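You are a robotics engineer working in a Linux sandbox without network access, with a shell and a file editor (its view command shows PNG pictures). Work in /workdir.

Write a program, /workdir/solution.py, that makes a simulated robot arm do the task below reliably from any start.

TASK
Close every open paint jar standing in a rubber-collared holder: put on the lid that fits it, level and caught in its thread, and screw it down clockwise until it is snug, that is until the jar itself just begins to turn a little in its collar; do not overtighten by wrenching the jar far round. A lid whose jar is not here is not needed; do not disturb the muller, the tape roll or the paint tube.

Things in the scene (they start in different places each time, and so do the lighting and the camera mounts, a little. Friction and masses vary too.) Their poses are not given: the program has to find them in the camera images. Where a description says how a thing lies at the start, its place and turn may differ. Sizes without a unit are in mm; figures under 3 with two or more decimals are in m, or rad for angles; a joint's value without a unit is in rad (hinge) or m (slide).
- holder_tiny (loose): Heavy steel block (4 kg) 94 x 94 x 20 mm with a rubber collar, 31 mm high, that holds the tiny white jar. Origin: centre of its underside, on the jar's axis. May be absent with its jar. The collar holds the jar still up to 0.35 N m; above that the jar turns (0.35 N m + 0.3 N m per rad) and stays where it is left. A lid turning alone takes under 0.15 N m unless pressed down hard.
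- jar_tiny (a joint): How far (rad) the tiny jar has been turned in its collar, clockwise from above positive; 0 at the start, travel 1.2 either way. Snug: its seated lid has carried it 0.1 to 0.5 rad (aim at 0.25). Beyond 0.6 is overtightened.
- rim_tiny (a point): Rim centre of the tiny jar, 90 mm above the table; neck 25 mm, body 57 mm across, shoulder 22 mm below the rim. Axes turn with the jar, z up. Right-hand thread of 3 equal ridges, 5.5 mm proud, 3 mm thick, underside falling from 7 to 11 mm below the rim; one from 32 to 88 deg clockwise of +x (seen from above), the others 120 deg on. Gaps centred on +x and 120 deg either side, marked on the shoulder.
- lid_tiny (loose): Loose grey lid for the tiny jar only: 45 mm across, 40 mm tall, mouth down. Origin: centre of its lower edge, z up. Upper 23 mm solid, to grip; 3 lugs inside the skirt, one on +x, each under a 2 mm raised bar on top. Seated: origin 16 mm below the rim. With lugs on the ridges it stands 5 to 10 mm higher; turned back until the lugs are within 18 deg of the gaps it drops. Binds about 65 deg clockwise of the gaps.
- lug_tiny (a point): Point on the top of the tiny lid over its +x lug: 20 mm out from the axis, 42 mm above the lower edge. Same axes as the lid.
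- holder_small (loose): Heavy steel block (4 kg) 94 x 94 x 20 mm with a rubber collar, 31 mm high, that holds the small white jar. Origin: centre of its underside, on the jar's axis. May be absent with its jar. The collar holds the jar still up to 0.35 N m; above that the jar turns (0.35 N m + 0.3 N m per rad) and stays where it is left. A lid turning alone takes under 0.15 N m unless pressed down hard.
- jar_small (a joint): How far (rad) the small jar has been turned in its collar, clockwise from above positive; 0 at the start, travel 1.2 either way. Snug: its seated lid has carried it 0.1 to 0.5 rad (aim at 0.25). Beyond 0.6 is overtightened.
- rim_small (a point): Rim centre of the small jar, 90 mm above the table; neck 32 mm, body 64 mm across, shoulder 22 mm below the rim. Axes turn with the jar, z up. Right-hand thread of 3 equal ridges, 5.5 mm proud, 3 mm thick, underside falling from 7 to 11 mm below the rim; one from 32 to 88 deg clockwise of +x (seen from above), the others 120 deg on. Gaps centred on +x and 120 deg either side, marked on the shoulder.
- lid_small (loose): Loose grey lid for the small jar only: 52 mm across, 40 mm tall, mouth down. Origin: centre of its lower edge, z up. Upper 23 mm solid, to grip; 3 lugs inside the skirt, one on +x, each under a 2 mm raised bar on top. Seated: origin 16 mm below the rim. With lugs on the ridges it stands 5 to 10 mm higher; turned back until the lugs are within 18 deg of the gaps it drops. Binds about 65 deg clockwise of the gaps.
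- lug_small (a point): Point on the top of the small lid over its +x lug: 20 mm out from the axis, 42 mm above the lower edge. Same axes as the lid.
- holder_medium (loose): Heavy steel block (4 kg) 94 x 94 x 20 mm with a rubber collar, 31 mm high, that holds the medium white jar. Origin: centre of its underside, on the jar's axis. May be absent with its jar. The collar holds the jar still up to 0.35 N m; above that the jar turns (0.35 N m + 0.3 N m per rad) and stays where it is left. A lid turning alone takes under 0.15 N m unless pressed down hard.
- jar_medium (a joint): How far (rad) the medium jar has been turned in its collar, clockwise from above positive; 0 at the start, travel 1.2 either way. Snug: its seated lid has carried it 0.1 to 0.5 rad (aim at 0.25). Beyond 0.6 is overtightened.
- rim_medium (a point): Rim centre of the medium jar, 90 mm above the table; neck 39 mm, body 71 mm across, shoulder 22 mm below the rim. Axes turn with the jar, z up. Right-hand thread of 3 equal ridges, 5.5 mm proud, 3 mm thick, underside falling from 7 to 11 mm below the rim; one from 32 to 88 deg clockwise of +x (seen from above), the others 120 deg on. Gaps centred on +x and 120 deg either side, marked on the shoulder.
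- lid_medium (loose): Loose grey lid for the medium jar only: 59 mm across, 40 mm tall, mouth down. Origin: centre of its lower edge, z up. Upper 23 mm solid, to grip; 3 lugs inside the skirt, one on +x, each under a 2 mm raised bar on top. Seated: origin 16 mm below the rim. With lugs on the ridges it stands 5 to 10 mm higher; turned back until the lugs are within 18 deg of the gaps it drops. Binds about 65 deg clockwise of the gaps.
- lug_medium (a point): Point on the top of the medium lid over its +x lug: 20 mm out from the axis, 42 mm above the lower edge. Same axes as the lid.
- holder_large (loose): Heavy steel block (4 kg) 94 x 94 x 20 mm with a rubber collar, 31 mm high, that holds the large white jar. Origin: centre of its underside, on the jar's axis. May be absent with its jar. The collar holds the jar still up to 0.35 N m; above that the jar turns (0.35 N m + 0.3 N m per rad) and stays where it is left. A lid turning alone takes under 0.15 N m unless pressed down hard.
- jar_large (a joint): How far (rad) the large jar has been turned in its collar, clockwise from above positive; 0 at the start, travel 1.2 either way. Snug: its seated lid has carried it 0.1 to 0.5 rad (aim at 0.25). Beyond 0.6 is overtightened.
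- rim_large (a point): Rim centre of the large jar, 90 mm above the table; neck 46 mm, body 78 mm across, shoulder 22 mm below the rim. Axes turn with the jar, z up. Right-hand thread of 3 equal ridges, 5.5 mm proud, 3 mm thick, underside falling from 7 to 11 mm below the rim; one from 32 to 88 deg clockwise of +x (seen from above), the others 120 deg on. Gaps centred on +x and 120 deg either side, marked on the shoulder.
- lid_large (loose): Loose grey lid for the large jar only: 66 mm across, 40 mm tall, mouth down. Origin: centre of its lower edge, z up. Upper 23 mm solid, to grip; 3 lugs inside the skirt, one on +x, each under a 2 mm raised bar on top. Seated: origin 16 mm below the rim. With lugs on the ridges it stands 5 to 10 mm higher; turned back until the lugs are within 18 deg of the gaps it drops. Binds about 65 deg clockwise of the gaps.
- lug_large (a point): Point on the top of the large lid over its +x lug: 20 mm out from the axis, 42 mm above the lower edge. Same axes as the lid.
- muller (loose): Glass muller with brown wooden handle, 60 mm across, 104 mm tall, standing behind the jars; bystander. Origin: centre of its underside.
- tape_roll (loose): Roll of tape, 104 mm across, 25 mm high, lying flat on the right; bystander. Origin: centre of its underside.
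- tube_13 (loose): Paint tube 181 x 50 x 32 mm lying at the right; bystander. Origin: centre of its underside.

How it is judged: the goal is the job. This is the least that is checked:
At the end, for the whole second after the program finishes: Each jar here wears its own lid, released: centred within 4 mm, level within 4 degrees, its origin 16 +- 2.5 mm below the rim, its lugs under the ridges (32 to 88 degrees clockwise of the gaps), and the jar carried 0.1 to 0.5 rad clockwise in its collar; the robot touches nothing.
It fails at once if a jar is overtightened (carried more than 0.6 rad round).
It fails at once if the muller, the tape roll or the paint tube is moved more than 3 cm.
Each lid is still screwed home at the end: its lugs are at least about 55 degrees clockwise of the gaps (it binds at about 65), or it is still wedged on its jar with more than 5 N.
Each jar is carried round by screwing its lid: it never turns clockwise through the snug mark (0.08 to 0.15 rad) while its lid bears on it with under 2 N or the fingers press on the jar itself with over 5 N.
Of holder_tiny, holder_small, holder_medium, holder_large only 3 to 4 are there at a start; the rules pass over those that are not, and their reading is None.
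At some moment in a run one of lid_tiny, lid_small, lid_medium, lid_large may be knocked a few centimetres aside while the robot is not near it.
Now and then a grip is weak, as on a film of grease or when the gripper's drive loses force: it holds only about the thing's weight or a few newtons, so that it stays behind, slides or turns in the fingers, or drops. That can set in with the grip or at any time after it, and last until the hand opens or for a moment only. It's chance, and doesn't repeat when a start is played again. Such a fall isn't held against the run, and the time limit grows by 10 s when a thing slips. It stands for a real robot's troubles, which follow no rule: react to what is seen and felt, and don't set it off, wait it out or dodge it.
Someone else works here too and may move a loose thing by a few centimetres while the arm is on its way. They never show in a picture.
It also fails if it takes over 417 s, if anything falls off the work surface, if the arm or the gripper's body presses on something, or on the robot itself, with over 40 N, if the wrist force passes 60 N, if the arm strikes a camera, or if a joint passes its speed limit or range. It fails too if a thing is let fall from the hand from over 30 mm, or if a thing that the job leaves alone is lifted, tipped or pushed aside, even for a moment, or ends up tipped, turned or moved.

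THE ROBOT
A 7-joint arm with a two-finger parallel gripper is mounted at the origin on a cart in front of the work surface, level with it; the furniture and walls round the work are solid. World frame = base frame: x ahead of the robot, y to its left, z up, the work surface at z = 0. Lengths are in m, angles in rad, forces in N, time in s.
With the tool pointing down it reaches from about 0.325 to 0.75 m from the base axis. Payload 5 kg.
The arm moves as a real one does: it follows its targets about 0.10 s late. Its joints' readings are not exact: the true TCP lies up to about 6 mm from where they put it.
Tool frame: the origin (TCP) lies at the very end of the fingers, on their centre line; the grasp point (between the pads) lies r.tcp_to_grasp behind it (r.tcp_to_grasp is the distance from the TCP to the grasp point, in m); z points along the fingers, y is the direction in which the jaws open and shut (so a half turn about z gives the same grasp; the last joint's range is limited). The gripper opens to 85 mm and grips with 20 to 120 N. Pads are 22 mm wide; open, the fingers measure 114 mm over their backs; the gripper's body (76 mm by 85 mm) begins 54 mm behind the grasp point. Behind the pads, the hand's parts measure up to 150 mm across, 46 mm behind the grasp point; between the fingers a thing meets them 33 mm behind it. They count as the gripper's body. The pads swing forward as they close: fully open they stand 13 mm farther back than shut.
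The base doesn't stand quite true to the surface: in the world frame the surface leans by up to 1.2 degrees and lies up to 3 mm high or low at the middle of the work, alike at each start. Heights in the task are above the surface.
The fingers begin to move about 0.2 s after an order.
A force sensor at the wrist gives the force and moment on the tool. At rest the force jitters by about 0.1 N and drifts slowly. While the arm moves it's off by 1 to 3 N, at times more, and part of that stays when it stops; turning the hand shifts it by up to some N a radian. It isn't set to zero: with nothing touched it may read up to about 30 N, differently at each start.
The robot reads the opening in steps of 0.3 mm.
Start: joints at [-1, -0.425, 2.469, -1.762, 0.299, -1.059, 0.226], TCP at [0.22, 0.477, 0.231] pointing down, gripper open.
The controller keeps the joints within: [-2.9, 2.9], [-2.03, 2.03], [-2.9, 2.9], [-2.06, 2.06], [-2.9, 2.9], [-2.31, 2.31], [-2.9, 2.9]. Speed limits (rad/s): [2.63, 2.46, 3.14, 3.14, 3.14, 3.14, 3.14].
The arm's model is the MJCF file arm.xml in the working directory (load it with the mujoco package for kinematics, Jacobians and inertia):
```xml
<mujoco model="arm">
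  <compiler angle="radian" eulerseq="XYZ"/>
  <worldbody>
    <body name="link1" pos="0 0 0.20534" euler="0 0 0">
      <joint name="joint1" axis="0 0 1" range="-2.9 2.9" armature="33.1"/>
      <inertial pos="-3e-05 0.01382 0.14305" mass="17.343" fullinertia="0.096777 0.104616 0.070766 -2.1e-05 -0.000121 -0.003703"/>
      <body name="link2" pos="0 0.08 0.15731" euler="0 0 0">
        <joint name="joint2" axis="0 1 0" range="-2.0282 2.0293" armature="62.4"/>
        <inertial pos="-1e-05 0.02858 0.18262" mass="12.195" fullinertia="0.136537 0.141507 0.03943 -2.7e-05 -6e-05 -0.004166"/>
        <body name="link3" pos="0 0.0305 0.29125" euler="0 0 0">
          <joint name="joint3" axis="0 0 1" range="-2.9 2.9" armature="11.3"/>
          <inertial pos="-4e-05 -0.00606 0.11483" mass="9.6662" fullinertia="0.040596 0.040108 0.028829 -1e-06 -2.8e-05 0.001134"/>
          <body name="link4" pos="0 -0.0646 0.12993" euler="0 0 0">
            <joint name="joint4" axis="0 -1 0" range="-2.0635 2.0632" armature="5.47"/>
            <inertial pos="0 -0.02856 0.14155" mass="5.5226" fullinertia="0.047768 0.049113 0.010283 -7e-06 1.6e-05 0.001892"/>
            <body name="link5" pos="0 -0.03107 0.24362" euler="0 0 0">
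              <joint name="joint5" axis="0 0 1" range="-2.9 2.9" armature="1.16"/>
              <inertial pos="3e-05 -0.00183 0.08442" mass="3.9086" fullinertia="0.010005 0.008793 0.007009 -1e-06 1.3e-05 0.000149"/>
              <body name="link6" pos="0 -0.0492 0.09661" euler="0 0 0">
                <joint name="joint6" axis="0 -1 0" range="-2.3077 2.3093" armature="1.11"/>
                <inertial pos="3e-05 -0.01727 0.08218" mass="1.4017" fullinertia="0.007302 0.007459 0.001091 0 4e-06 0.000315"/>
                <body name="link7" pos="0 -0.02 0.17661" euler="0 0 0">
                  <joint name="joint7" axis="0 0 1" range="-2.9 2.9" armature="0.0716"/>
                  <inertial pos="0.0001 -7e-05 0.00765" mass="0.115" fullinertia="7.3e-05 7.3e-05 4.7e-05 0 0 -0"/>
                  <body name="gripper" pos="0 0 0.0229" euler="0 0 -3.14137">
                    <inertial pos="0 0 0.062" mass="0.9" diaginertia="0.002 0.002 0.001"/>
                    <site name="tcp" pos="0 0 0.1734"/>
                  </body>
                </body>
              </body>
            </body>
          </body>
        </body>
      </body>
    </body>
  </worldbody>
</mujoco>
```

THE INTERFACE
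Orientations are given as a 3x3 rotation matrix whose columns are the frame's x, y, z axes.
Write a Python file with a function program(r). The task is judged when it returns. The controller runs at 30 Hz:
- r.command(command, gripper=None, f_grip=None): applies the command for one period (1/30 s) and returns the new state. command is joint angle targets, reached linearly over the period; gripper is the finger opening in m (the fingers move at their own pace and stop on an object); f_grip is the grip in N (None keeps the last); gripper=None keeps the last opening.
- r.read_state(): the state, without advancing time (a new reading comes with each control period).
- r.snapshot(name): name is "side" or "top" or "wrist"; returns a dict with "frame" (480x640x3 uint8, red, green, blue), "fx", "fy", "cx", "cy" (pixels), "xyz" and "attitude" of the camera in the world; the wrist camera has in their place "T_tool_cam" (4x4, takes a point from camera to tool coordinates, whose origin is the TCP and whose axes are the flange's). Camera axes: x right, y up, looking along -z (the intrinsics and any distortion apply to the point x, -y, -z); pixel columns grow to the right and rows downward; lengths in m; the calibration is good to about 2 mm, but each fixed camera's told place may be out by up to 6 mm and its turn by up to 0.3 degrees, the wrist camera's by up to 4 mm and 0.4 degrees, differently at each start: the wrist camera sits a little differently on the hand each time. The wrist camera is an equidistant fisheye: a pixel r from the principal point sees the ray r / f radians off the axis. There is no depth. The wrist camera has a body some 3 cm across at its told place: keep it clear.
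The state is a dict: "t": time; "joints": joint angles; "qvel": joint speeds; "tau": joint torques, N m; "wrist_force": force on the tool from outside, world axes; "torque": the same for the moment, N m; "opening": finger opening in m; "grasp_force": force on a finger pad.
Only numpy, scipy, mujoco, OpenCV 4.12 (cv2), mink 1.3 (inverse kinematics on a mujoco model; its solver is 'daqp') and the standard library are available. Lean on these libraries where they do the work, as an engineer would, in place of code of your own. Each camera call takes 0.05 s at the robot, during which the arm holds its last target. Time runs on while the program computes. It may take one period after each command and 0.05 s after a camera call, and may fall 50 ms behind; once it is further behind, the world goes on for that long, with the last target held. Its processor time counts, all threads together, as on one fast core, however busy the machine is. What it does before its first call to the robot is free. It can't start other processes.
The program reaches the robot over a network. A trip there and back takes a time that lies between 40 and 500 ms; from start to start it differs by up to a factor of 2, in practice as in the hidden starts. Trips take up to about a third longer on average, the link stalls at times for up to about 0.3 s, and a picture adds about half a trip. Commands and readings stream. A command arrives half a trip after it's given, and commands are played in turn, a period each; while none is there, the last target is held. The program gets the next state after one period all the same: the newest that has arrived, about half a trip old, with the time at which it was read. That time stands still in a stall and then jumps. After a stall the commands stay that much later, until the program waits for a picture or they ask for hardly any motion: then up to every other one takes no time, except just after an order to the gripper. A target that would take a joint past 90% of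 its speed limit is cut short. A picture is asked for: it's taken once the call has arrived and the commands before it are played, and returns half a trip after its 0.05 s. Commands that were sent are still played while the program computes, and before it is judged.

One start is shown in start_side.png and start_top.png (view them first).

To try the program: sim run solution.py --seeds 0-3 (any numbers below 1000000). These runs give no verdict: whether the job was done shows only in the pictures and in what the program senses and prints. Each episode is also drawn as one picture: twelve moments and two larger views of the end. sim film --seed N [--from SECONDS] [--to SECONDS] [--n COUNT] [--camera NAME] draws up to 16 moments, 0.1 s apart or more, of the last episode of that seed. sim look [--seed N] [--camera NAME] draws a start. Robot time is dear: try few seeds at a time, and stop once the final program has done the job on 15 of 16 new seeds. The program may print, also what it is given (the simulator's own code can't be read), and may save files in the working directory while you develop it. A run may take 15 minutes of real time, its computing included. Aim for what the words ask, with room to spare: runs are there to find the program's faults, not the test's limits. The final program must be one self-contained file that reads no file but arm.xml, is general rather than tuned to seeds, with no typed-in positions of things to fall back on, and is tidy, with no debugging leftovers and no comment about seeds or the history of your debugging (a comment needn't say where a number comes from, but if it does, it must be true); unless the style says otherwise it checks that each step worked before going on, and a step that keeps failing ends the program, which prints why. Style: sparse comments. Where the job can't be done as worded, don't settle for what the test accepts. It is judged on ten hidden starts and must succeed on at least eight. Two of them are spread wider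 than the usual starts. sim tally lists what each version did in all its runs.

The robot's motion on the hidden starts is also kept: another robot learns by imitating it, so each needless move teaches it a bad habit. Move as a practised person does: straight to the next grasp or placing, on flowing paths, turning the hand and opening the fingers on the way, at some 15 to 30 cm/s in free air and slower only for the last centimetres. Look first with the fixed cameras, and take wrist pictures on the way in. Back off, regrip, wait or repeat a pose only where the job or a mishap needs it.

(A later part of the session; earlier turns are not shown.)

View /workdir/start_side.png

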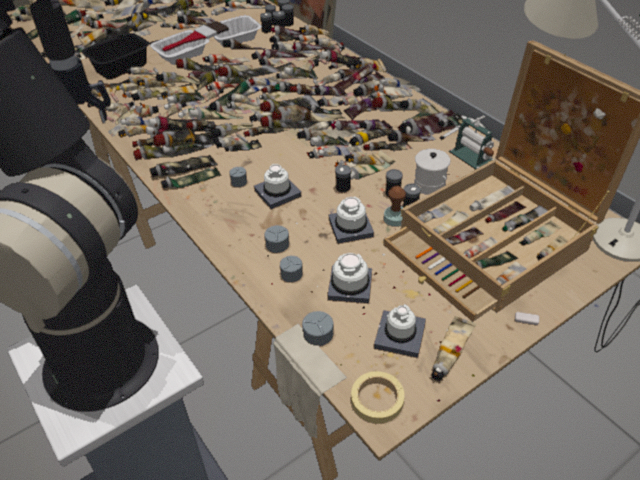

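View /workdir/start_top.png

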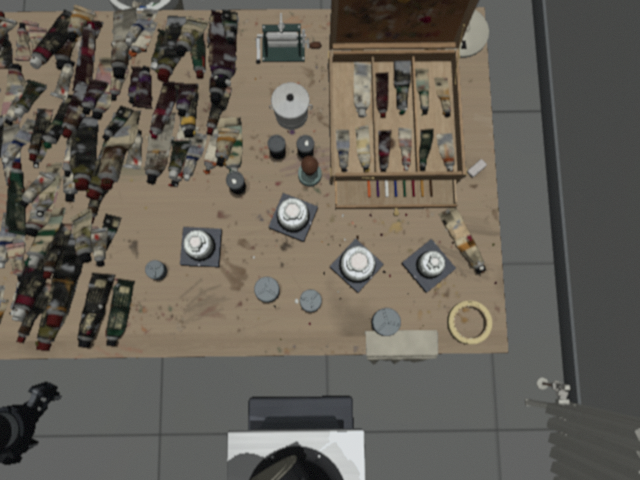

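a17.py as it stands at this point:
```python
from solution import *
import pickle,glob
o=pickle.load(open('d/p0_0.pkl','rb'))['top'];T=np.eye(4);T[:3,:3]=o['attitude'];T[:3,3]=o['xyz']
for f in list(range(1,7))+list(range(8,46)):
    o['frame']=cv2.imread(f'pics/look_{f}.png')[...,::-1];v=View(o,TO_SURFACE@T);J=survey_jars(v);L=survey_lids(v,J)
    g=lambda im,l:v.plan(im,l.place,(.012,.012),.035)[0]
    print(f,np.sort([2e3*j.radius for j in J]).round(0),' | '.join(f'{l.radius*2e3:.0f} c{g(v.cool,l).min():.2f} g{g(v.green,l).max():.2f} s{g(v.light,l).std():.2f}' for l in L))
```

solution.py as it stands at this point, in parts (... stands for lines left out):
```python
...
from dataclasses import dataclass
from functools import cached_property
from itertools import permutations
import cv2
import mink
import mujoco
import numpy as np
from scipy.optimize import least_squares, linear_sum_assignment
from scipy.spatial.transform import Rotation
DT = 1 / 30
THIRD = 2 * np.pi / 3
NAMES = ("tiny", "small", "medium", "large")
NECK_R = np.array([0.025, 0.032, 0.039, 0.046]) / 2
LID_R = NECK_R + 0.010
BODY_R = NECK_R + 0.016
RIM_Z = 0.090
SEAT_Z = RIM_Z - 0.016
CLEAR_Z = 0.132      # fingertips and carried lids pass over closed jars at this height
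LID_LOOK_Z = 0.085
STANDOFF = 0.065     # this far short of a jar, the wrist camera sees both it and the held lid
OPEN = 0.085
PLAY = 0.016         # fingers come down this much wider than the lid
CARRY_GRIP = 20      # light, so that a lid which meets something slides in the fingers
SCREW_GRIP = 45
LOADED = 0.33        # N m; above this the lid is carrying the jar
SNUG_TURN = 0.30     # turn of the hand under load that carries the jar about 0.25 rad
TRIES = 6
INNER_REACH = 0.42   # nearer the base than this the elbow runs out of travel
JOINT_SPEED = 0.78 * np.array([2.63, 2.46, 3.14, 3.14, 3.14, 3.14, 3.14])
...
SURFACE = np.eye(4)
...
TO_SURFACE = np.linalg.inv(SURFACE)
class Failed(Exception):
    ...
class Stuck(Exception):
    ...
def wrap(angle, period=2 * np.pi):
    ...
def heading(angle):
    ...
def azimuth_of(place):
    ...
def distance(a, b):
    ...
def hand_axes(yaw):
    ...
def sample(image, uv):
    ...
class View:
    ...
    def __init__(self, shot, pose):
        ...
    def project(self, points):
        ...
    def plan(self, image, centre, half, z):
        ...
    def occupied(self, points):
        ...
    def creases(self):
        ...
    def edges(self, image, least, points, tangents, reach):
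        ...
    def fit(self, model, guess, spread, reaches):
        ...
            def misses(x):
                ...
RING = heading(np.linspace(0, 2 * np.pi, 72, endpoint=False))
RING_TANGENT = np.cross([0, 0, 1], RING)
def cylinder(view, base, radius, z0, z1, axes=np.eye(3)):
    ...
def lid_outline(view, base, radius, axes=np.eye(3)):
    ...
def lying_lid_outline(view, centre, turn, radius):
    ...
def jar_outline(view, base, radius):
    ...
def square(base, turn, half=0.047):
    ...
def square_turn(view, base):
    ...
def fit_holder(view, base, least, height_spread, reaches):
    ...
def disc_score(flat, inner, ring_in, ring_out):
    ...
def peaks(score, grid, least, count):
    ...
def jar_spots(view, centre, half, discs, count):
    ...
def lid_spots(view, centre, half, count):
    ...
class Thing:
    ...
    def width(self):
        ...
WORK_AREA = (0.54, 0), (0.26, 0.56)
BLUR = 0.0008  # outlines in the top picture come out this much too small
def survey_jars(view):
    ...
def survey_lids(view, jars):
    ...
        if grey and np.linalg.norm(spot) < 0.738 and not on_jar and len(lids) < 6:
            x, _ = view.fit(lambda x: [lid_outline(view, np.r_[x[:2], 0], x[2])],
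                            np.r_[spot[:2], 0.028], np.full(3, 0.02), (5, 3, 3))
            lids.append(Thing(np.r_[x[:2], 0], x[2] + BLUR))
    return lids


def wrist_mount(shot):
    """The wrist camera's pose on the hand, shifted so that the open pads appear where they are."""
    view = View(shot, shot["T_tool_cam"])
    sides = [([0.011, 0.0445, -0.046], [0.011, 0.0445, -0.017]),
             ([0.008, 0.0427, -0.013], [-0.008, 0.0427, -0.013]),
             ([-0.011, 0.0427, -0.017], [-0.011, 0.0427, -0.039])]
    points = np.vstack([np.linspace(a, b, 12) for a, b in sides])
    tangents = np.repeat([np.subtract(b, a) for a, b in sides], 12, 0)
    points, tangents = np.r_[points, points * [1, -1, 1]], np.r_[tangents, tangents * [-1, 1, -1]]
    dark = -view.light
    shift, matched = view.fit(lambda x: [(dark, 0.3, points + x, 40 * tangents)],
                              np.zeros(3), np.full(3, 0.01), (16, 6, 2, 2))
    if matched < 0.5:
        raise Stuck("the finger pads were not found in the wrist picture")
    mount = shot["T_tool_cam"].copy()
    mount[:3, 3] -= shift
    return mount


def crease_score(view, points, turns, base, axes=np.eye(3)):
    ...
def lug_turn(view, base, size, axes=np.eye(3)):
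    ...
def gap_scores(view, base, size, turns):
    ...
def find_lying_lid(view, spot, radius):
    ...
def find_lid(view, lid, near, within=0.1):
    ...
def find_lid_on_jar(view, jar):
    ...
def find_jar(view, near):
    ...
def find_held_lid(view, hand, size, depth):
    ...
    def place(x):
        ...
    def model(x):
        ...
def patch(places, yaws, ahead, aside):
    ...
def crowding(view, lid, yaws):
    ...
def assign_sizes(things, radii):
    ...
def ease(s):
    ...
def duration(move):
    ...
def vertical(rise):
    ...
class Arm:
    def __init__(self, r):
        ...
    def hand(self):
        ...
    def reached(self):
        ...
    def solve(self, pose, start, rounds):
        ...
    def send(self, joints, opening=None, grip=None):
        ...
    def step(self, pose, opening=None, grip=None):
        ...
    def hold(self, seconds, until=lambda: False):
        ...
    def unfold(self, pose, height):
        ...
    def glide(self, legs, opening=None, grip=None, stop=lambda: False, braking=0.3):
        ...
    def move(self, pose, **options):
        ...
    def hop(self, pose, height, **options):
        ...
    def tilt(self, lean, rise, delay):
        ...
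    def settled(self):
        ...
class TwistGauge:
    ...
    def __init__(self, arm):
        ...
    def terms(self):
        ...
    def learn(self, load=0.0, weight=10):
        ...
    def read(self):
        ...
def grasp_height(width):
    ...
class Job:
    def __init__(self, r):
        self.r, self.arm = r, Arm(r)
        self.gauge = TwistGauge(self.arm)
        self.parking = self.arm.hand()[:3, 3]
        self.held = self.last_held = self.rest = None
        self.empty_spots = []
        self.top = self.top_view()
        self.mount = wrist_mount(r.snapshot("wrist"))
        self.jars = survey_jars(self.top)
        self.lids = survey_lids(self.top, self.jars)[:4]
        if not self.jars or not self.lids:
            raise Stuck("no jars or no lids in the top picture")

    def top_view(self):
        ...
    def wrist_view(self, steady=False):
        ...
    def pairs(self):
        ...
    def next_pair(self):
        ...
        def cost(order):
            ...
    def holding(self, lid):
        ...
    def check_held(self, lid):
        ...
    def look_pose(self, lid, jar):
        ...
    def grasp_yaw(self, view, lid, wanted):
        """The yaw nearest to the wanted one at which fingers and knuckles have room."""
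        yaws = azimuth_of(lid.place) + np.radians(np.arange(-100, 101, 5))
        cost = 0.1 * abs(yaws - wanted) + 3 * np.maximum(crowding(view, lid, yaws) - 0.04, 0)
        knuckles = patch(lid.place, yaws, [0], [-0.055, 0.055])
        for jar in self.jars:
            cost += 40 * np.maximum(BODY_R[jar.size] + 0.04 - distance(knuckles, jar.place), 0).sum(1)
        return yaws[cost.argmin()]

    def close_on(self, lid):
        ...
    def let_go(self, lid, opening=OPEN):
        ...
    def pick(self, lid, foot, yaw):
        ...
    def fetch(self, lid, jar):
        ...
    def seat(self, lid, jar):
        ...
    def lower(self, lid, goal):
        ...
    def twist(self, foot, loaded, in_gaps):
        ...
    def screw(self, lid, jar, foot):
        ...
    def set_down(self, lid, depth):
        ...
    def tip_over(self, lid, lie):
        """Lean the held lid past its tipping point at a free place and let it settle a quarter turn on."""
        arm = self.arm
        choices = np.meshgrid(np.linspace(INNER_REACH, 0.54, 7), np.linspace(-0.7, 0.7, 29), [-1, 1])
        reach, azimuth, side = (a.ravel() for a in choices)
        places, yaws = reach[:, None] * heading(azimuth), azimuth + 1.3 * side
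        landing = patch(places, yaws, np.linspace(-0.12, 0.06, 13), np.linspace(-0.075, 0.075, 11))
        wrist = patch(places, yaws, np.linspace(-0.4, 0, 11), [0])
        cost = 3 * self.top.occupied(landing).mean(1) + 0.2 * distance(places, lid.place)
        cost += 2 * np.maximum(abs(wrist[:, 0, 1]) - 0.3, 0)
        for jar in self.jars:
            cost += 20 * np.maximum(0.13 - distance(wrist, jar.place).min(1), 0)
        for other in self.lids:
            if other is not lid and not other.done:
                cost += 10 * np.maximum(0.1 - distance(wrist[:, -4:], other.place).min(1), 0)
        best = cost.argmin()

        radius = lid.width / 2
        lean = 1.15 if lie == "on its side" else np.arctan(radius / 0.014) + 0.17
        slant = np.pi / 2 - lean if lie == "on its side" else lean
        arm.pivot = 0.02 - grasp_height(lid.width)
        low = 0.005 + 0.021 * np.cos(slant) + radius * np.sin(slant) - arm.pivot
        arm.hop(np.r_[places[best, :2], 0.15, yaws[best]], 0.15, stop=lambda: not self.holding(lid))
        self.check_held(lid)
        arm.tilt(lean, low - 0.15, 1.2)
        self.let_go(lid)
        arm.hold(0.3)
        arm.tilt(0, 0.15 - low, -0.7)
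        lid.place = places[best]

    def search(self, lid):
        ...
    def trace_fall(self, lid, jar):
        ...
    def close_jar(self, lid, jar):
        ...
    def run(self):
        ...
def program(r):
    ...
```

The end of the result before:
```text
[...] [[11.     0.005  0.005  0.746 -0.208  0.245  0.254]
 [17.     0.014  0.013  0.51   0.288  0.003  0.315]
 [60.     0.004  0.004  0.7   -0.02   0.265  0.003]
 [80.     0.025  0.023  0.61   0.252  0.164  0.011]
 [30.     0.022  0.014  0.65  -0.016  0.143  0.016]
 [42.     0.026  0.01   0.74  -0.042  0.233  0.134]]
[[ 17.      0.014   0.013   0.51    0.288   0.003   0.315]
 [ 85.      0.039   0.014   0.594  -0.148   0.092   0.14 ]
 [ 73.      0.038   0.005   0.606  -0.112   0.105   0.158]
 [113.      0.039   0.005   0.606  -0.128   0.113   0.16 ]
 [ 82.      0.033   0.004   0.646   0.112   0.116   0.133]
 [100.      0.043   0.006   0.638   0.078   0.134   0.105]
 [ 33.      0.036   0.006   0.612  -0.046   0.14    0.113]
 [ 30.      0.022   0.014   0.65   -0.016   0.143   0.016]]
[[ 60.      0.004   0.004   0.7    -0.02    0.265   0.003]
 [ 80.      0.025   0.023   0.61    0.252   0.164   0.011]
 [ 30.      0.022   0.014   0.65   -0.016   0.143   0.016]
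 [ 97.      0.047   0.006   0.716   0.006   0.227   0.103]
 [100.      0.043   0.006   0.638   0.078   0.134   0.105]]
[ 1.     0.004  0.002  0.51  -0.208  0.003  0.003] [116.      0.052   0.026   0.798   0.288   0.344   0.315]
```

```bash
cd /workdir && python - <<'E'
s=open('solution.py').read()
def rep(a,b):
    global s
    assert s.count(a)==1,a
    s=s.replace(a,b)
rep('''def wrist_mount(''','''def survey_muller(view):
    """Places that show the muller's sea-green foot."""
    teal = np.clip(view.green - 0.45 * view.cool, 0, 0.15) * (view.cool > 0.2)
    flat, grid = view.plan(teal, *WORK_AREA, 0.015)
    return peaks(disc_score(flat, 0.028, 0.036, 0.046), grid, 0.025, 3)


def wrist_mount(''')
rep('''        for jar in self.jars:
            cost += 40 * np.maximum(BODY_R[jar.size] + 0.04 - distance(knuckles, jar.place), 0).sum(1)
''','''        tall = [(jar.place, BODY_R[jar.size]) for jar in self.jars] + [(place, 0.02) for place in self.muller_spots]
        for place, radius in tall:
            cost += 40 * np.maximum(radius + 0.04 - distance(knuckles, place), 0).sum(1)
''')
rep('''        self.empty_spots = []
''','')
rep('''        self.lids = survey_lids(self.top, self.jars)[:4]
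''','''        self.muller_spots = survey_muller(self.top)
        found = survey_lids(self.top, self.jars)
        self.lids, self.empty_spots = found[:4], [thing.place for thing in found[4:]]
''')
open('solution.py','w').write(s)
E
python - <<'E'
exec(open('/workdir/a17.py').read().split('for f in')[0])
import glob
for f in [f for f in range(1,200) if f!=7 and glob.glob(f'pics/look_{f}.png')]:
    o['frame']=cv2.imread(f'pics/look_{f}.png')[...,::-1].copy();v=View(o,TO_SURFACE@T);J=survey_jars(v);L=survey_lids(v,J)[:4];M=survey_muller(v)
    d=[round(min(distance(m,l.place) for l in L),3) for m in M]
    if min(d+[1])<.13 or not M:print(f,d,end='; ')
E
(cat solution.py devtail.py; echo "TOUR=False") > dev.py; sim run dev.py --seeds 203,1004,1022,1031,1038 2>&1 | grep -v drawn
```

```text
3 [np.float64(0.224), np.float64(0.138), np.float64(0.091)]; 6 [np.float64(0.118), np.float64(0.178)]; 13 [np.float64(0.272), np.float64(0.117), np.float64(0.124)]; 18 [np.float64(0.243), np.float64(0.102)]; 24 [np.float64(0.231), np.float64(0.129), np.float64(0.148)]; 26 [np.float64(0.22), np.float64(0.107)]; 30 [np.float64(0.124), np.float64(0.112)]; 38 [np.float64(0.195), np.float64(0.122), np.float64(0.152)]; 40 [np.float64(0.285), np.float64(0.093), np.float64(0.101)]; 42 [np.float64(0.081), np.float64(0.078), np.float64(0.233)]; 43 [np.float64(0.227), np.float64(0.097)]; 47 [np.float64(0.306), np.float64(0.123), np.float64(0.108)]; 48 [np.float64(0.207), np.float64(0.112)]; 50 [np.float64(0.089), np.float64(0.173), np.float64(0.114)]; 54 [np.float64(0.322), np.float64(0.088), np.float64(0.126)]; 58 [np.float64(0.191), np.float64(0.124), np.float64(0.094)]; 60 [np.float64(0.089), np.float64(0.082)]; 62 [np.float64(0.309), np.float64(0.116), np.float64(0.142)]; 65 [np.float64(0.276), np.float64(0.1), np.float64(0.12)]; 73 [np.float64(0.141), np.float64(0.105), np.float64(0.167)]; 75 [np.float64(0.111), np.float64(0.197), np.float64(0.086)]; 82 [np.float64(0.116)]; 83 [np.float64(0.307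), np.float64(0.1), np.float64(0.098)]; 85 [np.float64(0.109), np.float64(0.092), np.float64(0.097)]; 92 [np.float64(0.246), np.float64(0.125), np.float64(0.113)]; 105 [np.float64(0.23), np.float64(0.126), np.float64(0.103)]; 108 [np.float64(0.229), np.float64(0.122), np.float64(0.154)]; 111 [np.float64(0.227), np.float64(0.121), np.float64(0.092)]; 112 [np.float64(0.327), np.float64(0.147), np.float64(0.111)]; 113 [np.float64(0.113), np.float64(0.162), np.float64(0.167)]; 114 [np.float64(0.287), np.float64(0.11), np.float64(0.131)]; 115 [np.float64(0.195), np.float64(0.112), np.float64(0.118)]; 116 [np.float64(0.288), np.float64(0.118)]; seed 203: ran (45.9 s, 0.53 s of it while the program computed)
  peaks (forces smoothed over 0.04 s; joint_speed as a share of its limit): {'wrist_N': 10.28, 'joint_speed': 0.63}; upsets: ['lid_large knocked at 15.7 s', 'lid_tiny was moved 23 mm at 23.7 s']
  printed:
    0.7 survey_jars [59.5 65.6 72.7] 0.02
    8.3 find_held_lid medium [-0.4  0.1  0.6] pitch -0.000 0.72
    14.1 twist 0.27 bind 64 end 79 tq 0.412 Fz -9..7 Fxy 5 drop 1.1
    medium jar: closed at 0.41 N m
    22.4 find_held_lid small [0.5 0.  0.1] pitch -0.000 0.89
    28.3 twist 0.27 bind 66 end 82 tq 0.412 Fz -2..12 Fxy 3 drop 0.9
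    small jar: closed at 0.42 N m
    37.1 find_held_lid tiny [-1.1  0.1  0.6] pitch -0.000 0.72
    42.7 twist 0.26 bind 65 end 82 tq 0.412 Fz -2..9 Fxy 5 drop 1.5
    tiny jar: closed at 0.41 N m
    done at 44.3
    weak []
    peaks []
    d/r_22442004.pkl pics 8
seed 1004: ran (47.28 s, 0.51 s of it while the program computed)
  peaks (forces smoothed over 0.04 s; joint_speed as a share of its limit): {'wrist_N': 17.13, 'joint_speed': 0.63}; upsets: ['lid_large knocked at 10.4 s', 'lid_tiny was moved 32 mm at 31.0 s']
  printed:
    1.0 survey_jars [59.2 74.  80.1] 0.28
    8.7 find_held_lid medium [-0.5  0.   0.7] pitch 0.000 0.88
    14.3 twist 0.28 bind 63 end 79 tq 0.418 Fz -2..14 Fxy 4 drop 0.6
    medium jar: closed at 0.42 N m
    22.2 find_held_lid large [-0.6  0.   1.2] pitch 0.000 0.72
    28.3 twist 0.26 bind 74 end 90 tq 0.420 Fz -0..15 Fxy 4 drop 2.4
    large jar: closed at 0.42 N m
    38.5 find_held_lid tiny [-0.1 -0.   1.1] pitch -0.000 0.9
    44.1 twist 0.27 bind 65 end 81 tq 0.410 Fz 1..19 Fxy 5 drop -0.4
    tiny jar: closed at 0.41 N m
    done at 45.6
    weak ['21.3:12', '21.6:11', '22.5:11', '22.8:11', '23.1:11', '23.5:11', '23.7:11', '24.1:11', '24.5:11', '24.8:11', '25.1:11', '25.5:11', '25.8:11', '26.2:11', '26.5:12', '26.8:12', '27.1:12', '27.5:11', '35.6:4']
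    peaks [('let_go', 14.8, 22)]
    d/r_22444391.pkl pics 8
seed 1022: ran (47.0 s, 0.72 s of it while the program computed)
  peaks (forces smoothed over 0.04 s; joint_speed as a share of its limit): {'wrist_N': 14.74, 'joint_speed': 0.63}; upsets: ['lid_tiny was moved 26 mm at 3.8 s']
  printed:
    1.2 survey_jars [59.2 66.3 72.2] 0.06
    10.1 find_held_lid medium [0.  0.  0.9] pitch 0.000 0.79
    15.9 twist 0.26 bind 64 end 80 tq 0.400 Fz -5..10 Fxy 6 drop 1.3
    medium jar: closed at 0.40 N m
    23.8 find_held_lid small [-1.4 -0.1  0.5] pitch -0.000 0.81
    29.7 twist 0.27 bind 65 end 82 tq 0.417 Fz -5..17 Fxy 7 drop 0.4
    small jar: closed at 0.43 N m
    37.9 find_held_lid tiny [-0.9 -0.1  0.2] pitch -0.000 0.86
    43.8 twist 0.26 bind 67 end 83 tq 0.434 Fz -5..9 Fxy 7 drop 0.4
    tiny jar: closed at 0.43 N m
    done at 45.4
    weak []
    peaks []
    d/r_22441101.pkl pics 8
seed 1031: ran (60.78 s, 0.72 s of it while the program computed)
  peaks (forces smoothed over 0.04 s; joint_speed as a share of its limit): {'wrist_N': 11.87, 'joint_speed': 0.63}
  printed:
    0.9 survey_jars [57.  65.  71.3 79.2] 0.18
    10.2 find_held_lid medium [-0.3  0.   0.3] pitch 0.000 0.72
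    16.3 twist 0.27 bind 64 end 80 tq 0.413 Fz -6..11 Fxy 5 drop 0.9
    medium jar: closed at 0.41 N m
    24.3 find_held_lid tiny [0.5 0.  4.2] pitch -0.000 0.88
    29.8 twist 0.26 bind 65 end 82 tq 0.413 Fz -2..9 Fxy 5 drop 0.5
    tiny jar: closed at 0.42 N m
    38.0 find_held_lid large [-1.2 -0.   0.6] pitch 0.000 0.6
    43.6 twist 0.27 bind 63 end 80 tq 0.434 Fz -5..13 Fxy 6 drop 1.0
    large jar: closed at 0.43 N m
    51.6 find_held_lid small [-0.9  0.   0.6] pitch 0.000 0.78
    57.5 twist 0.26 bind 65 end 80 tq 0.410 Fz -1..16 Fxy 5 drop 1.0
    small jar: closed at 0.42 N m
    done at 58.9
    weak ['22.1:9']
    peaks []
    d/r_22446754.pkl pics 10
seed 1038: ran (60.58 s, 0.62 s of it while the program computed)
  peaks (forces smoothed over 0.04 s; joint_speed as a share of its limit): {'wrist_N': 16.76, 'joint_speed': 0.63}
  printed:
    0.9 survey_jars [58.9 65.5 72.3 79.3] 0.11
    9.6 find_held_lid medium [0.7 0.  0.6] pitch 0.000 0.68
    15.3 twist 0.26 bind 62 end 78 tq 0.402 Fz -0..11 Fxy 5 drop 0.8
    medium jar: closed at 0.40 N m
    23.6 find_held_lid tiny [-2.   0.1  0.9] pitch 0.000 0.74
    29.2 twist 0.26 bind 65 end 82 tq 0.409 Fz -1..18 Fxy 4 drop 0.8
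    tiny jar: closed at 0.41 N m
    37.0 find_held_lid large [-0.5  0.1  0.7] pitch 0.000 0.61
    42.4 twist 0.26 bind 64 end 80 tq 0.419 Fz -1..9 Fxy 4 drop 0.9
    large jar: closed at 0.42 N m
    51.8 find_held_lid small [-1.2  0.   0.3] pitch -0.000 0.68
    57.4 twist 0.27 bind 65 end 81 tq 0.420 Fz -0..14 Fxy 7 drop -0.0
    small jar: closed at 0.42 N m
    done at 59.0
    weak []
    peaks []
    d/r_22456829.pkl pics 10
5 run
```

```bash
cd /workdir && python - <<'E'
s=open('solution.py').read()
def rep(a,b):
    global s
    assert s.count(a)==1,a
    s=s.replace(a,b)
rep('''    """Places that show the muller's sea-green foot."""
    teal = np.clip(view.green - 0.45 * view.cool, 0, 0.15) * (view.cool > 0.2)
''','''    """The place of the muller's sea-green foot, if it shows."""
    teal = np.clip(view.green - 0.45 * view.cool, 0, 0.15) * (view.cool > 0.2) * (view.light > -0.7)
''')
rep("grid, 0.025, 3)","grid, 0.027, 1)")
open('solution.py','w').write(s)
E
awk 'length>120{print NR": "length}' solution.py; python - <<'E'
import ast,re
s=open('/workdir/solution.py').read();t=ast.parse(s)
names=[n.name for n in ast.walk(t) if isinstance(n,(ast.FunctionDef,ast.ClassDef))]+[x.id for n in t.body if isinstance(n,ast.Assign) for x in n.targets if isinstance(x,ast.Name)]
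print([n for n in names if len(re.findall(r'\b'+n+r'\b',s))<2])
E
grep -n '#' solution.py; sim run solution.py --seeds 300-307 2>&1 | grep -v drawn
```

```text
['program']
25:CLEAR_Z = 0.132      # fingertips and carried lids pass over closed jars at this height
27:STANDOFF = 0.065     # this far short of a jar, the wrist camera sees both it and the held lid
29:PLAY = 0.016         # fingers come down this much wider than the lid
30:CARRY_GRIP = 20      # light, so that a lid which meets something slides in the fingers
32:LOADED = 0.33        # N m; above this the lid is carrying the jar
33:SNUG_TURN = 0.30     # turn of the hand under load that carries the jar about 0.25 rad
35:INNER_REACH = 0.42   # nearer the base than this the elbow runs out of travel
38:# The surface's lean and height in the base frame, measured with the wrist camera.
73:# ---------------------------------------------------------------- pictures
94:        self.white = self.light - 2 * np.maximum(self.cool, 0.25)  # tells a shaded jar from its bluish holder
259:BLUR = 0.0008  # outlines in the top picture come out this much too small
270:            # A shaded side shrinks the free fit but hardly the one about the holder's centre.
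444:# ---------------------------------------------------------------- motion
473:        self.lean, self.pivot = 0, 0  # the hand may lean about its jaws' axis, `pivot` behind the TCP
595:# ---------------------------------------------------------------- the job
812:                # A slipping grip turns under load too, but the collar's torque does not rise with it.
850:    # ------------------------------------------------------------ mishaps
930:    # ------------------------------------------------------------ the whole job
seed 300: ran (60.85 s, 0.42 s of it while the program computed)
  peaks (forces smoothed over 0.04 s; joint_speed as a share of its limit): {'wrist_N': 12.9, 'joint_speed': 0.65}; upsets: ['lid_tiny was moved 15 mm at 2.8 s']
  printed:
    medium jar: closed at 0.41 N m
    tiny jar: closed at 0.42 N m
    small jar: closed at 0.42 N m
    large jar: closed at 0.42 N m
seed 301: ran (43.93 s, 0.34 s of it while the program computed)
  peaks (forces smoothed over 0.04 s; joint_speed as a share of its limit): {'wrist_N': 19.1, 'joint_speed': 0.63}; upsets: ['lid_tiny was moved 23 mm at 2.8 s']
  printed:
    large jar: closed at 0.43 N m
    small jar: closed at 0.40 N m
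    medium jar: closed at 0.41 N m
seed 302: ran (46.85 s, 0.5 s of it while the program computed)
  peaks (forces smoothed over 0.04 s; joint_speed as a share of its limit): {'wrist_N': 14.63, 'joint_speed': 0.64}; upsets: ['lid_tiny was moved 35 mm at 8.0 s']
  printed:
    large jar: closed at 0.41 N m
    tiny jar: closed at 0.41 N m
    medium jar: closed at 0.43 N m
seed 303: ran (45.93 s, 0.38 s of it while the program computed)
  peaks (forces smoothed over 0.04 s; joint_speed as a share of its limit): {'wrist_N': 9.75, 'joint_speed': 0.63}
  printed:
    large jar: closed at 0.41 N m
    small jar: closed at 0.43 N m
    medium jar: closed at 0.43 N m
seed 304: ran (60.63 s, 0.35 s of it while the program computed)
  peaks (forces smoothed over 0.04 s; joint_speed as a share of its limit): {'wrist_N': 9.79, 'joint_speed': 0.63}
  printed:
    small jar: closed at 0.41 N m
    large jar: closed at 0.41 N m
    medium jar: closed at 0.42 N m
    tiny jar: closed at 0.41 N m
seed 305: ran (49.63 s, 0.32 s of it while the program computed)
  peaks (forces smoothed over 0.04 s; joint_speed as a share of its limit): {'wrist_N': 12.42, 'joint_speed': 0.63}; upsets: ['lid_tiny was moved 32 mm at 2.9 s', 'lid_small knocked at 19.4 s']
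  printed:
    tiny jar: closed at 0.45 N m
    medium jar: closed at 0.41 N m
    large jar: closed at 0.41 N m
seed 306: ran (62.34 s, 0.42 s of it while the program computed)
  peaks (forces smoothed over 0.04 s; joint_speed as a share of its limit): {'wrist_N': 12.19, 'joint_speed': 0.73}; upsets: ['lid_tiny was moved 31 mm at 2.9 s']
  printed:
    tiny jar: closed at 0.41 N m
    large jar: closed at 0.44 N m
    medium jar: closed at 0.41 N m
    small jar: closed at 0.44 N m
seed 307: ran (47.6 s, 0.64 s of it while the program computed)
  peaks (forces smoothed over 0.04 s; joint_speed as a share of its limit): {'wrist_N': 16.09, 'joint_speed': 0.63}
  printed:
    large jar: closed at 0.41 N m
    tiny jar: closed at 0.42 N m
    medium jar: closed at 0.42 N m
8 run
```

```bash
cd /workdir && sim run solution.py --seeds 308-315 2>&1 | grep -v drawn; python - <<'E'
import cv2,glob,numpy as np
A=[]
for s in range(300,316):
    im=cv2.imread(sorted(glob.glob(f'pics/film_*_{s}.png'))[-1])[675:,600:][130:350,90:480];im=cv2.resize(im,None,fx=1.25,fy=1.25,interpolation=cv2.INTER_CUBIC);cv2.putText(im,str(s),(5,20),0,.7,(0,255,255),2);A.append(im)
cv2.imwrite('m.png',np.vstack([np.hstack(A[i:i+4]) for i in range(0,16,4)]))
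E
```

View /workdir/m.png

```text
seed 308: ran (58.66 s, 0.49 s of it while the program computed)
  peaks (forces smoothed over 0.04 s; joint_speed as a share of its limit): {'wrist_N': 12.93, 'joint_speed': 0.63}; upsets: ['lid_tiny was moved 21 mm at 2.9 s', 'lid_small knocked at 52.4 s']
  printed:
    small jar: closed at 0.42 N m
    medium jar: closed at 0.42 N m
    large jar: closed at 0.41 N m
    tiny jar: closed at 0.41 N m
seed 309: ran (63.7 s, 0.57 s of it while the program computed)
  peaks (forces smoothed over 0.04 s; joint_speed as a share of its limit): {'wrist_N': 12.41, 'joint_speed': 0.63}
  printed:
    medium jar: closed at 0.43 N m
    small jar: closed at 0.41 N m
    tiny jar: closed at 0.41 N m
    large jar: closed at 0.42 N m
seed 310: ran (59.23 s, 0.45 s of it while the program computed)
  peaks (forces smoothed over 0.04 s; joint_speed as a share of its limit): {'wrist_N': 13.19, 'joint_speed': 0.63}
  printed:
    small jar: closed at 0.42 N m
    tiny jar: closed at 0.41 N m
    large jar: closed at 0.43 N m
    medium jar: closed at 0.45 N m
seed 311: ran (61.46 s, 0.62 s of it while the program computed)
  peaks (forces smoothed over 0.04 s; joint_speed as a share of its limit): {'wrist_N': 11.05, 'joint_speed': 0.63}; upsets: ['lid_small knocked at 37.5 s']
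  printed:
    tiny jar: closed at 0.41 N m
    small jar: closed at 0.42 N m
    large jar: closed at 0.41 N m
    medium jar: closed at 0.42 N m
seed 312: ran (62.17 s, 0.47 s of it while the program computed)
  peaks (forces smoothed over 0.04 s; joint_speed as a share of its limit): {'wrist_N': 12.89, 'joint_speed': 0.63}; upsets: ['lid_small knocked at 22.1 s', 'lid_tiny was moved 31 mm at 24.8 s']
  printed:
    small jar: closed at 0.42 N m
    large jar: closed at 0.42 N m
    medium jar: closed at 0.41 N m
    tiny jar: closed at 0.42 N m
seed 313: ran (45.56 s, 0.54 s of it while the program computed)
  peaks (forces smoothed over 0.04 s; joint_speed as a share of its limit): {'wrist_N': 9.83, 'joint_speed': 0.63}; upsets: ['lid_tiny was moved 16 mm at 2.8 s']
  printed:
    tiny jar: closed at 0.41 N m
    small jar: closed at 0.40 N m
    large jar: closed at 0.42 N m
seed 314: ran (48.34 s, 0.33 s of it while the program computed)
  peaks (forces smoothed over 0.04 s; joint_speed as a share of its limit): {'wrist_N': 14.23, 'joint_speed': 0.63}; upsets: ['lid_tiny was moved 18 mm at 3.1 s', 'lid_medium knocked at 38.8 s']
  printed:
    tiny jar: closed at 0.41 N m
    small jar: closed at 0.42 N m
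    large jar: closed at 0.41 N m
seed 315: ran (47.03 s, 0.62 s of it while the program computed)
  peaks (forces smoothed over 0.04 s; joint_speed as a share of its limit): {'wrist_N': 17.54, 'joint_speed': 0.63}
  printed:
    tiny jar: closed at 0.42 N m
    small jar: closed at 0.41 N m
    large jar: closed at 0.41 N m
8 run
```

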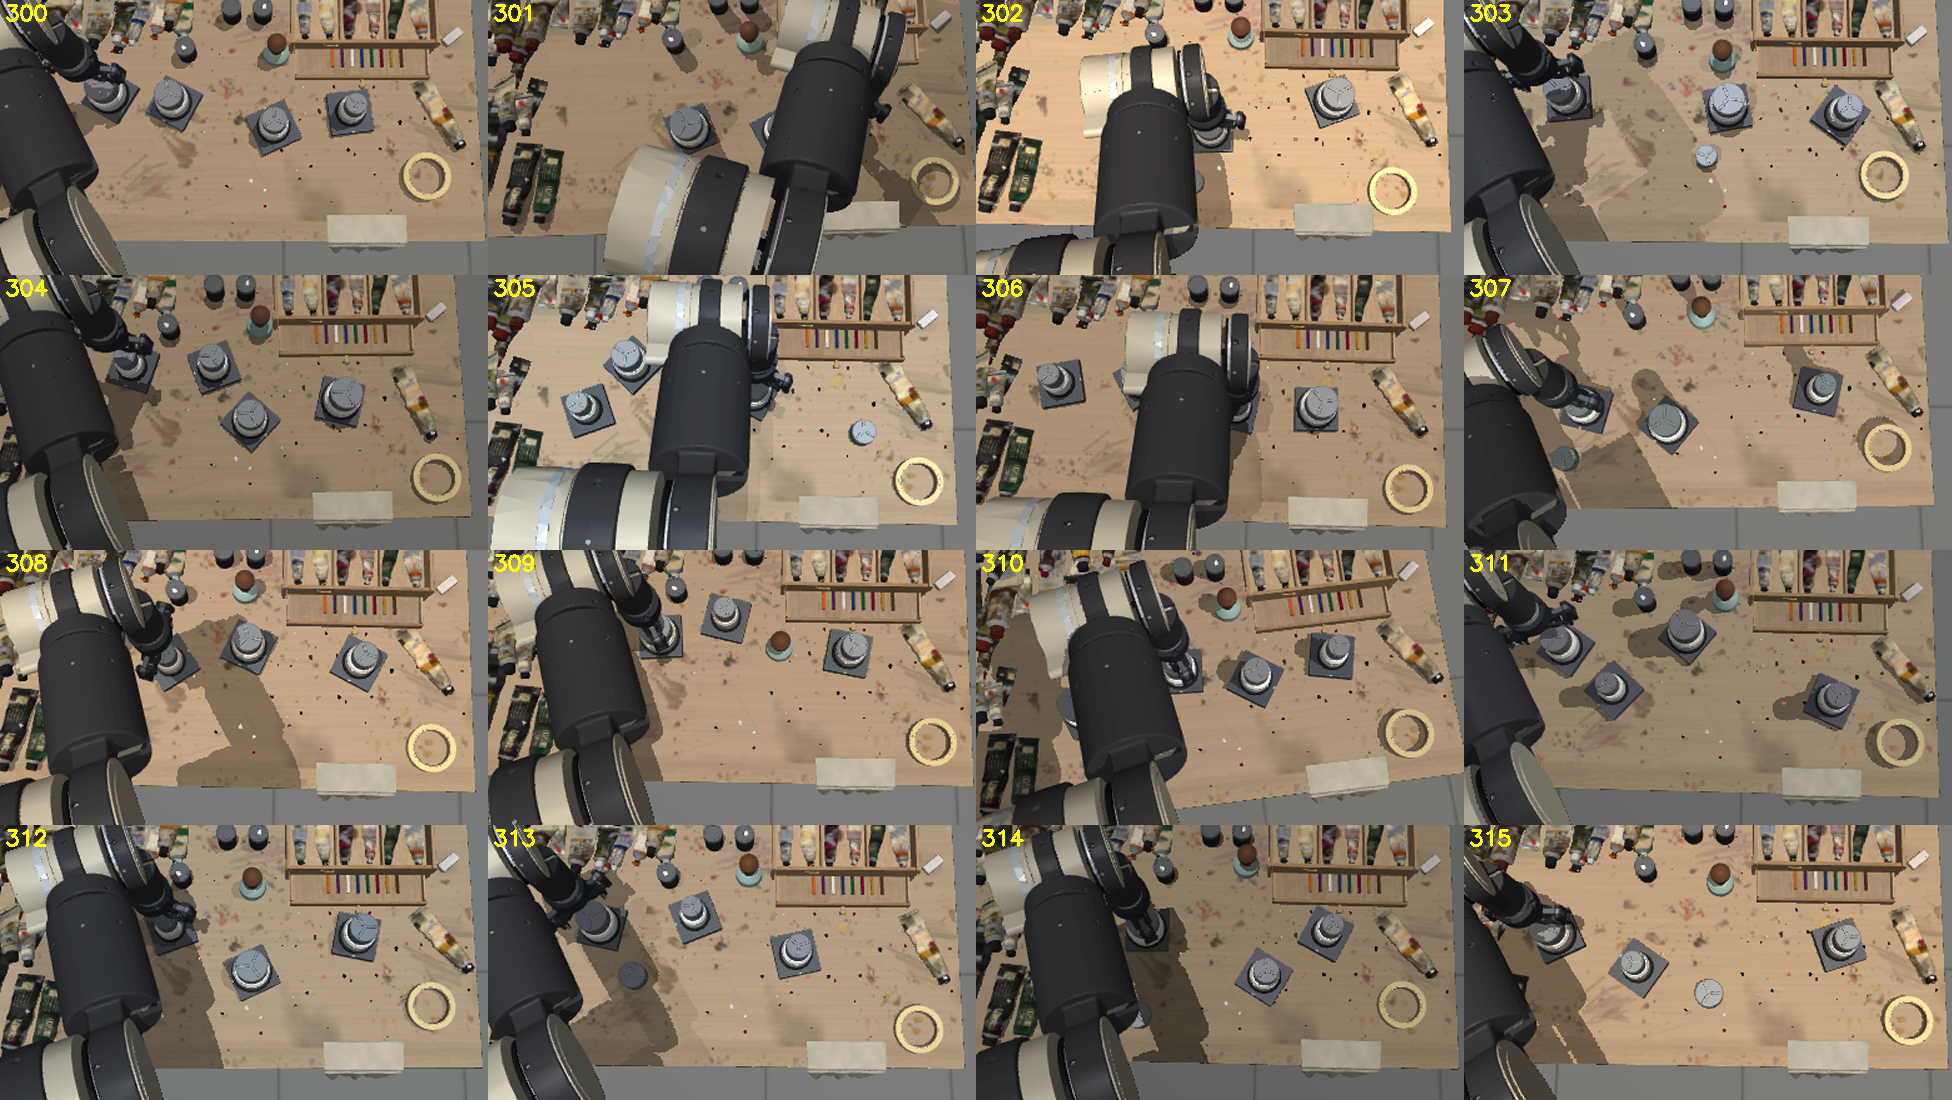

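```bash
cd /workdir && python - <<'E'
import cv2,glob,numpy as np
A=[]
for s in (301,302,303,305,307,313,314,315):
    f=cv2.imread(sorted(glob.glob(f'pics/film_*_{s}.png'))[-1])
    for im in (f[:225,:300],f[450:675,900:]):
        im=cv2.resize(im[55:195,65:225],None,fx=2.8,fy=2.8,interpolation=cv2.INTER_CUBIC);cv2.putText(im,str(s),(5,20),0,.7,(0,255,255),2);A.append(im)
cv2.imwrite('m.png',np.vstack([np.hstack(A[i:i+4]) for i in range(0,16,4)]))
E
sim tally | tail -9
```

View /workdir/m.png

```text
version 13, dev.py: 4 runs, on seeds 17,21,25,40; peak wrist force 13 N, highest fall 0 mm, largest shift of a thing to be left alone 0 mm
version 14, t1.py: 1 runs, on seeds 17; peak wrist force 13 N, highest fall 722 mm, largest shift of a thing to be left alone 0 mm
version 15, drop.py: 1 runs, on seeds 0; peak wrist force 16 N, highest fall 31 mm, largest shift of a thing to be left alone 0 mm
version 16, solution.py: 10 runs, on seeds 100-109; peak wrist force 62 N, highest fall 0 mm, largest shift of a thing to be left alone 0 mm
version 17, dev.py: 2 runs, on seeds 104,108; peak wrist force 62 N, highest fall 0 mm, largest shift of a thing to be left alone 0 mm
version 18, dev.py: 1 runs, on seeds 104; peak wrist force 17 N, highest fall 0 mm, largest shift of a thing to be left alone 0 mm
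version 19, solution.py: 6 runs, on seeds 200-205; peak wrist force 23 N, highest fall 0 mm, largest shift of a thing to be left alone 0 mm
version 20, dev.py: 5 runs, on seeds 203,1004,1022,1031,1038; peak wrist force 17 N, highest fall 0 mm, largest shift of a thing to be left alone 0 mm
version 21, solution.py as it stands: 16 runs, on seeds 300-315; peak wrist force 19 N, highest fall 0 mm, largest shift of a thing to be left alone 0 mm
```

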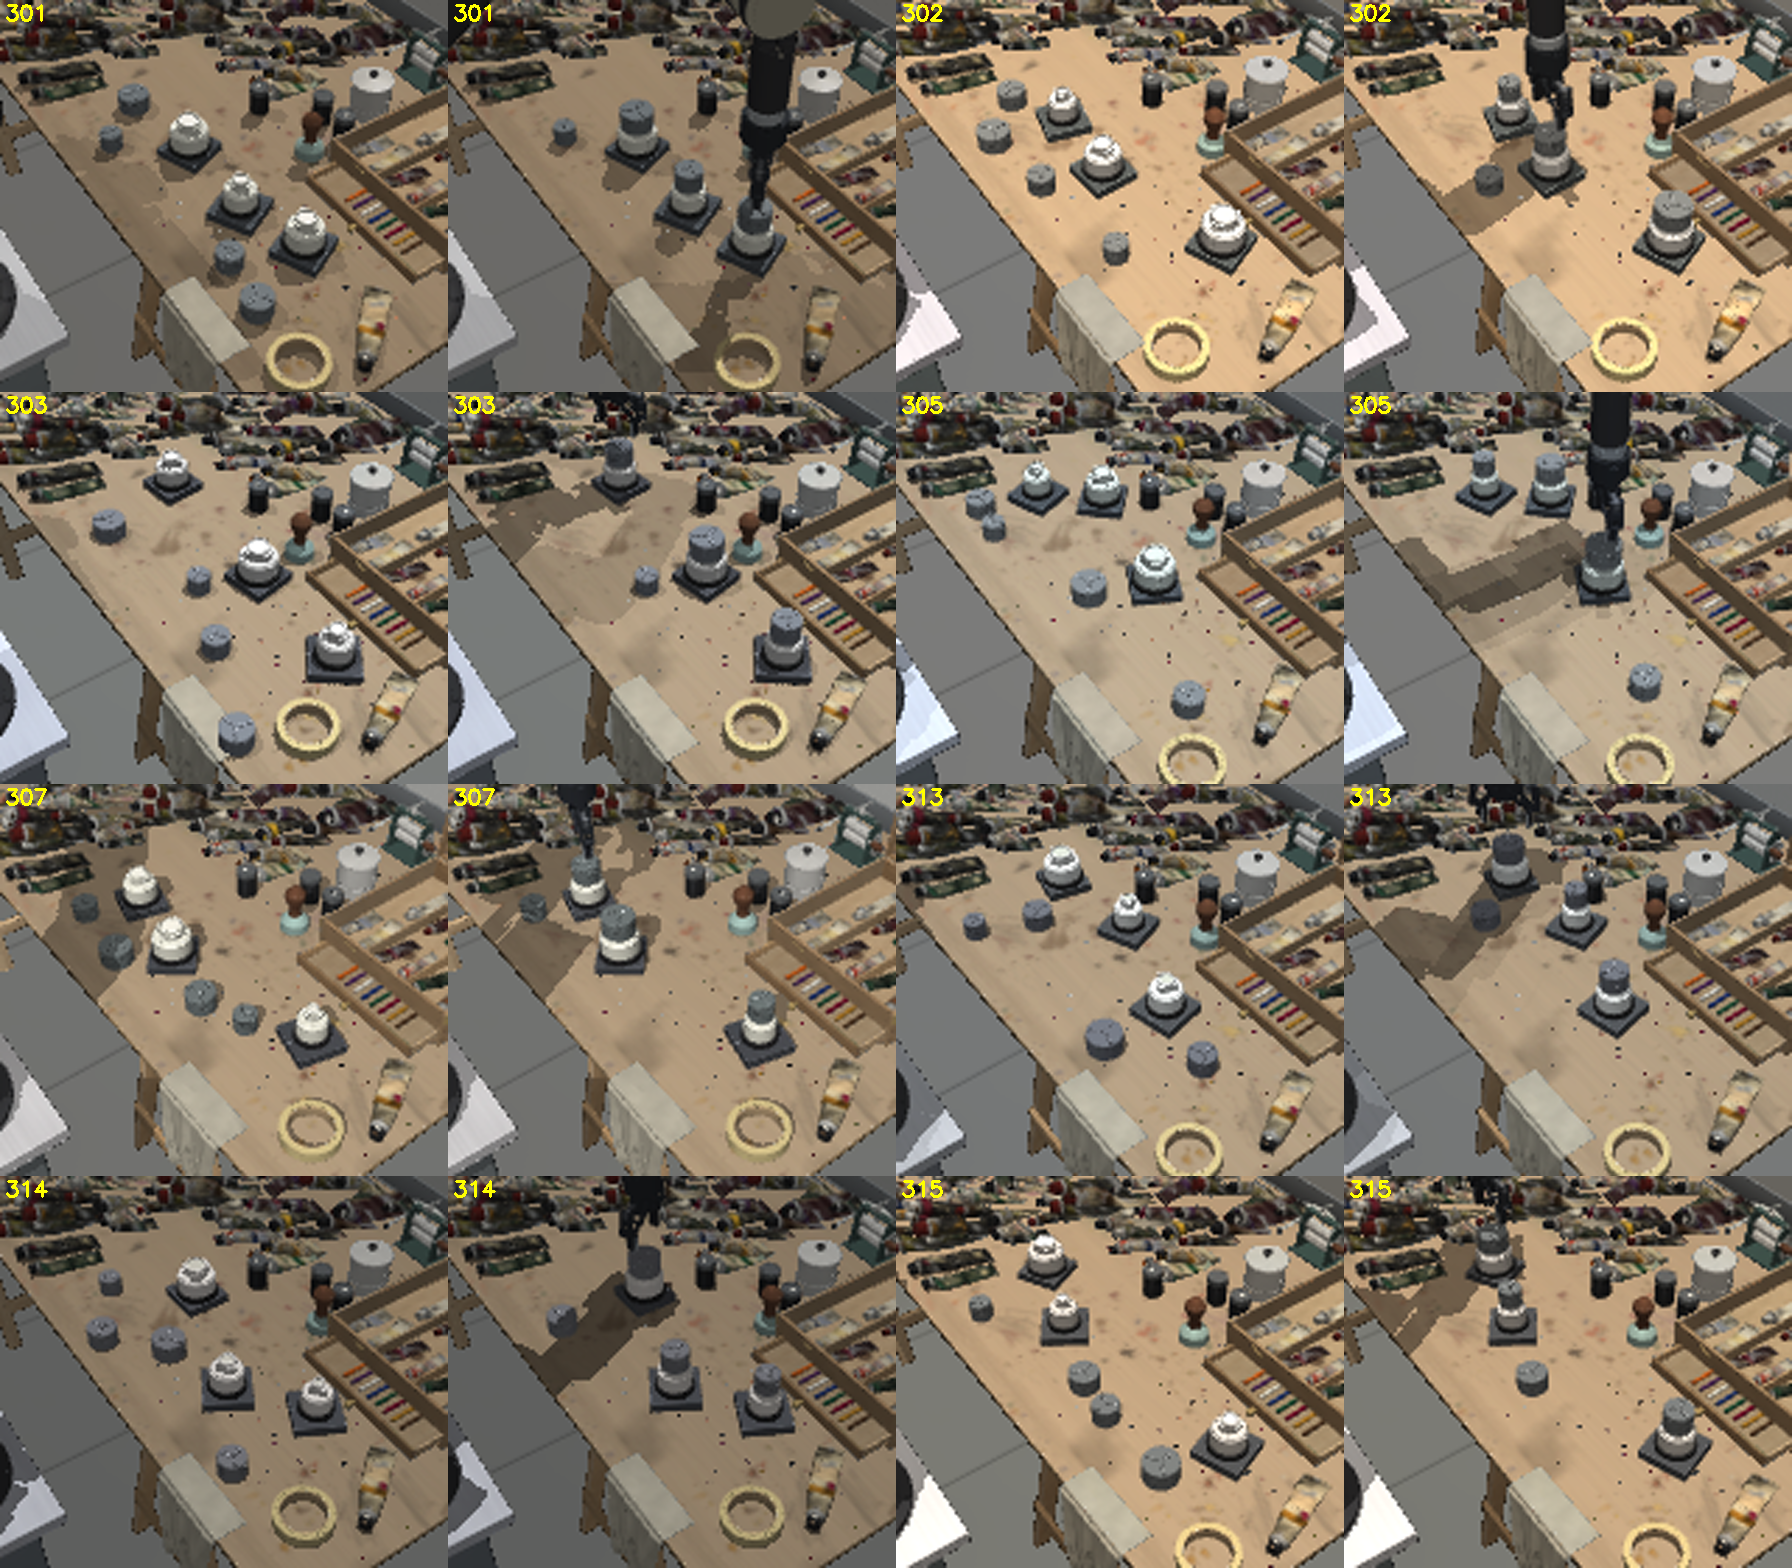

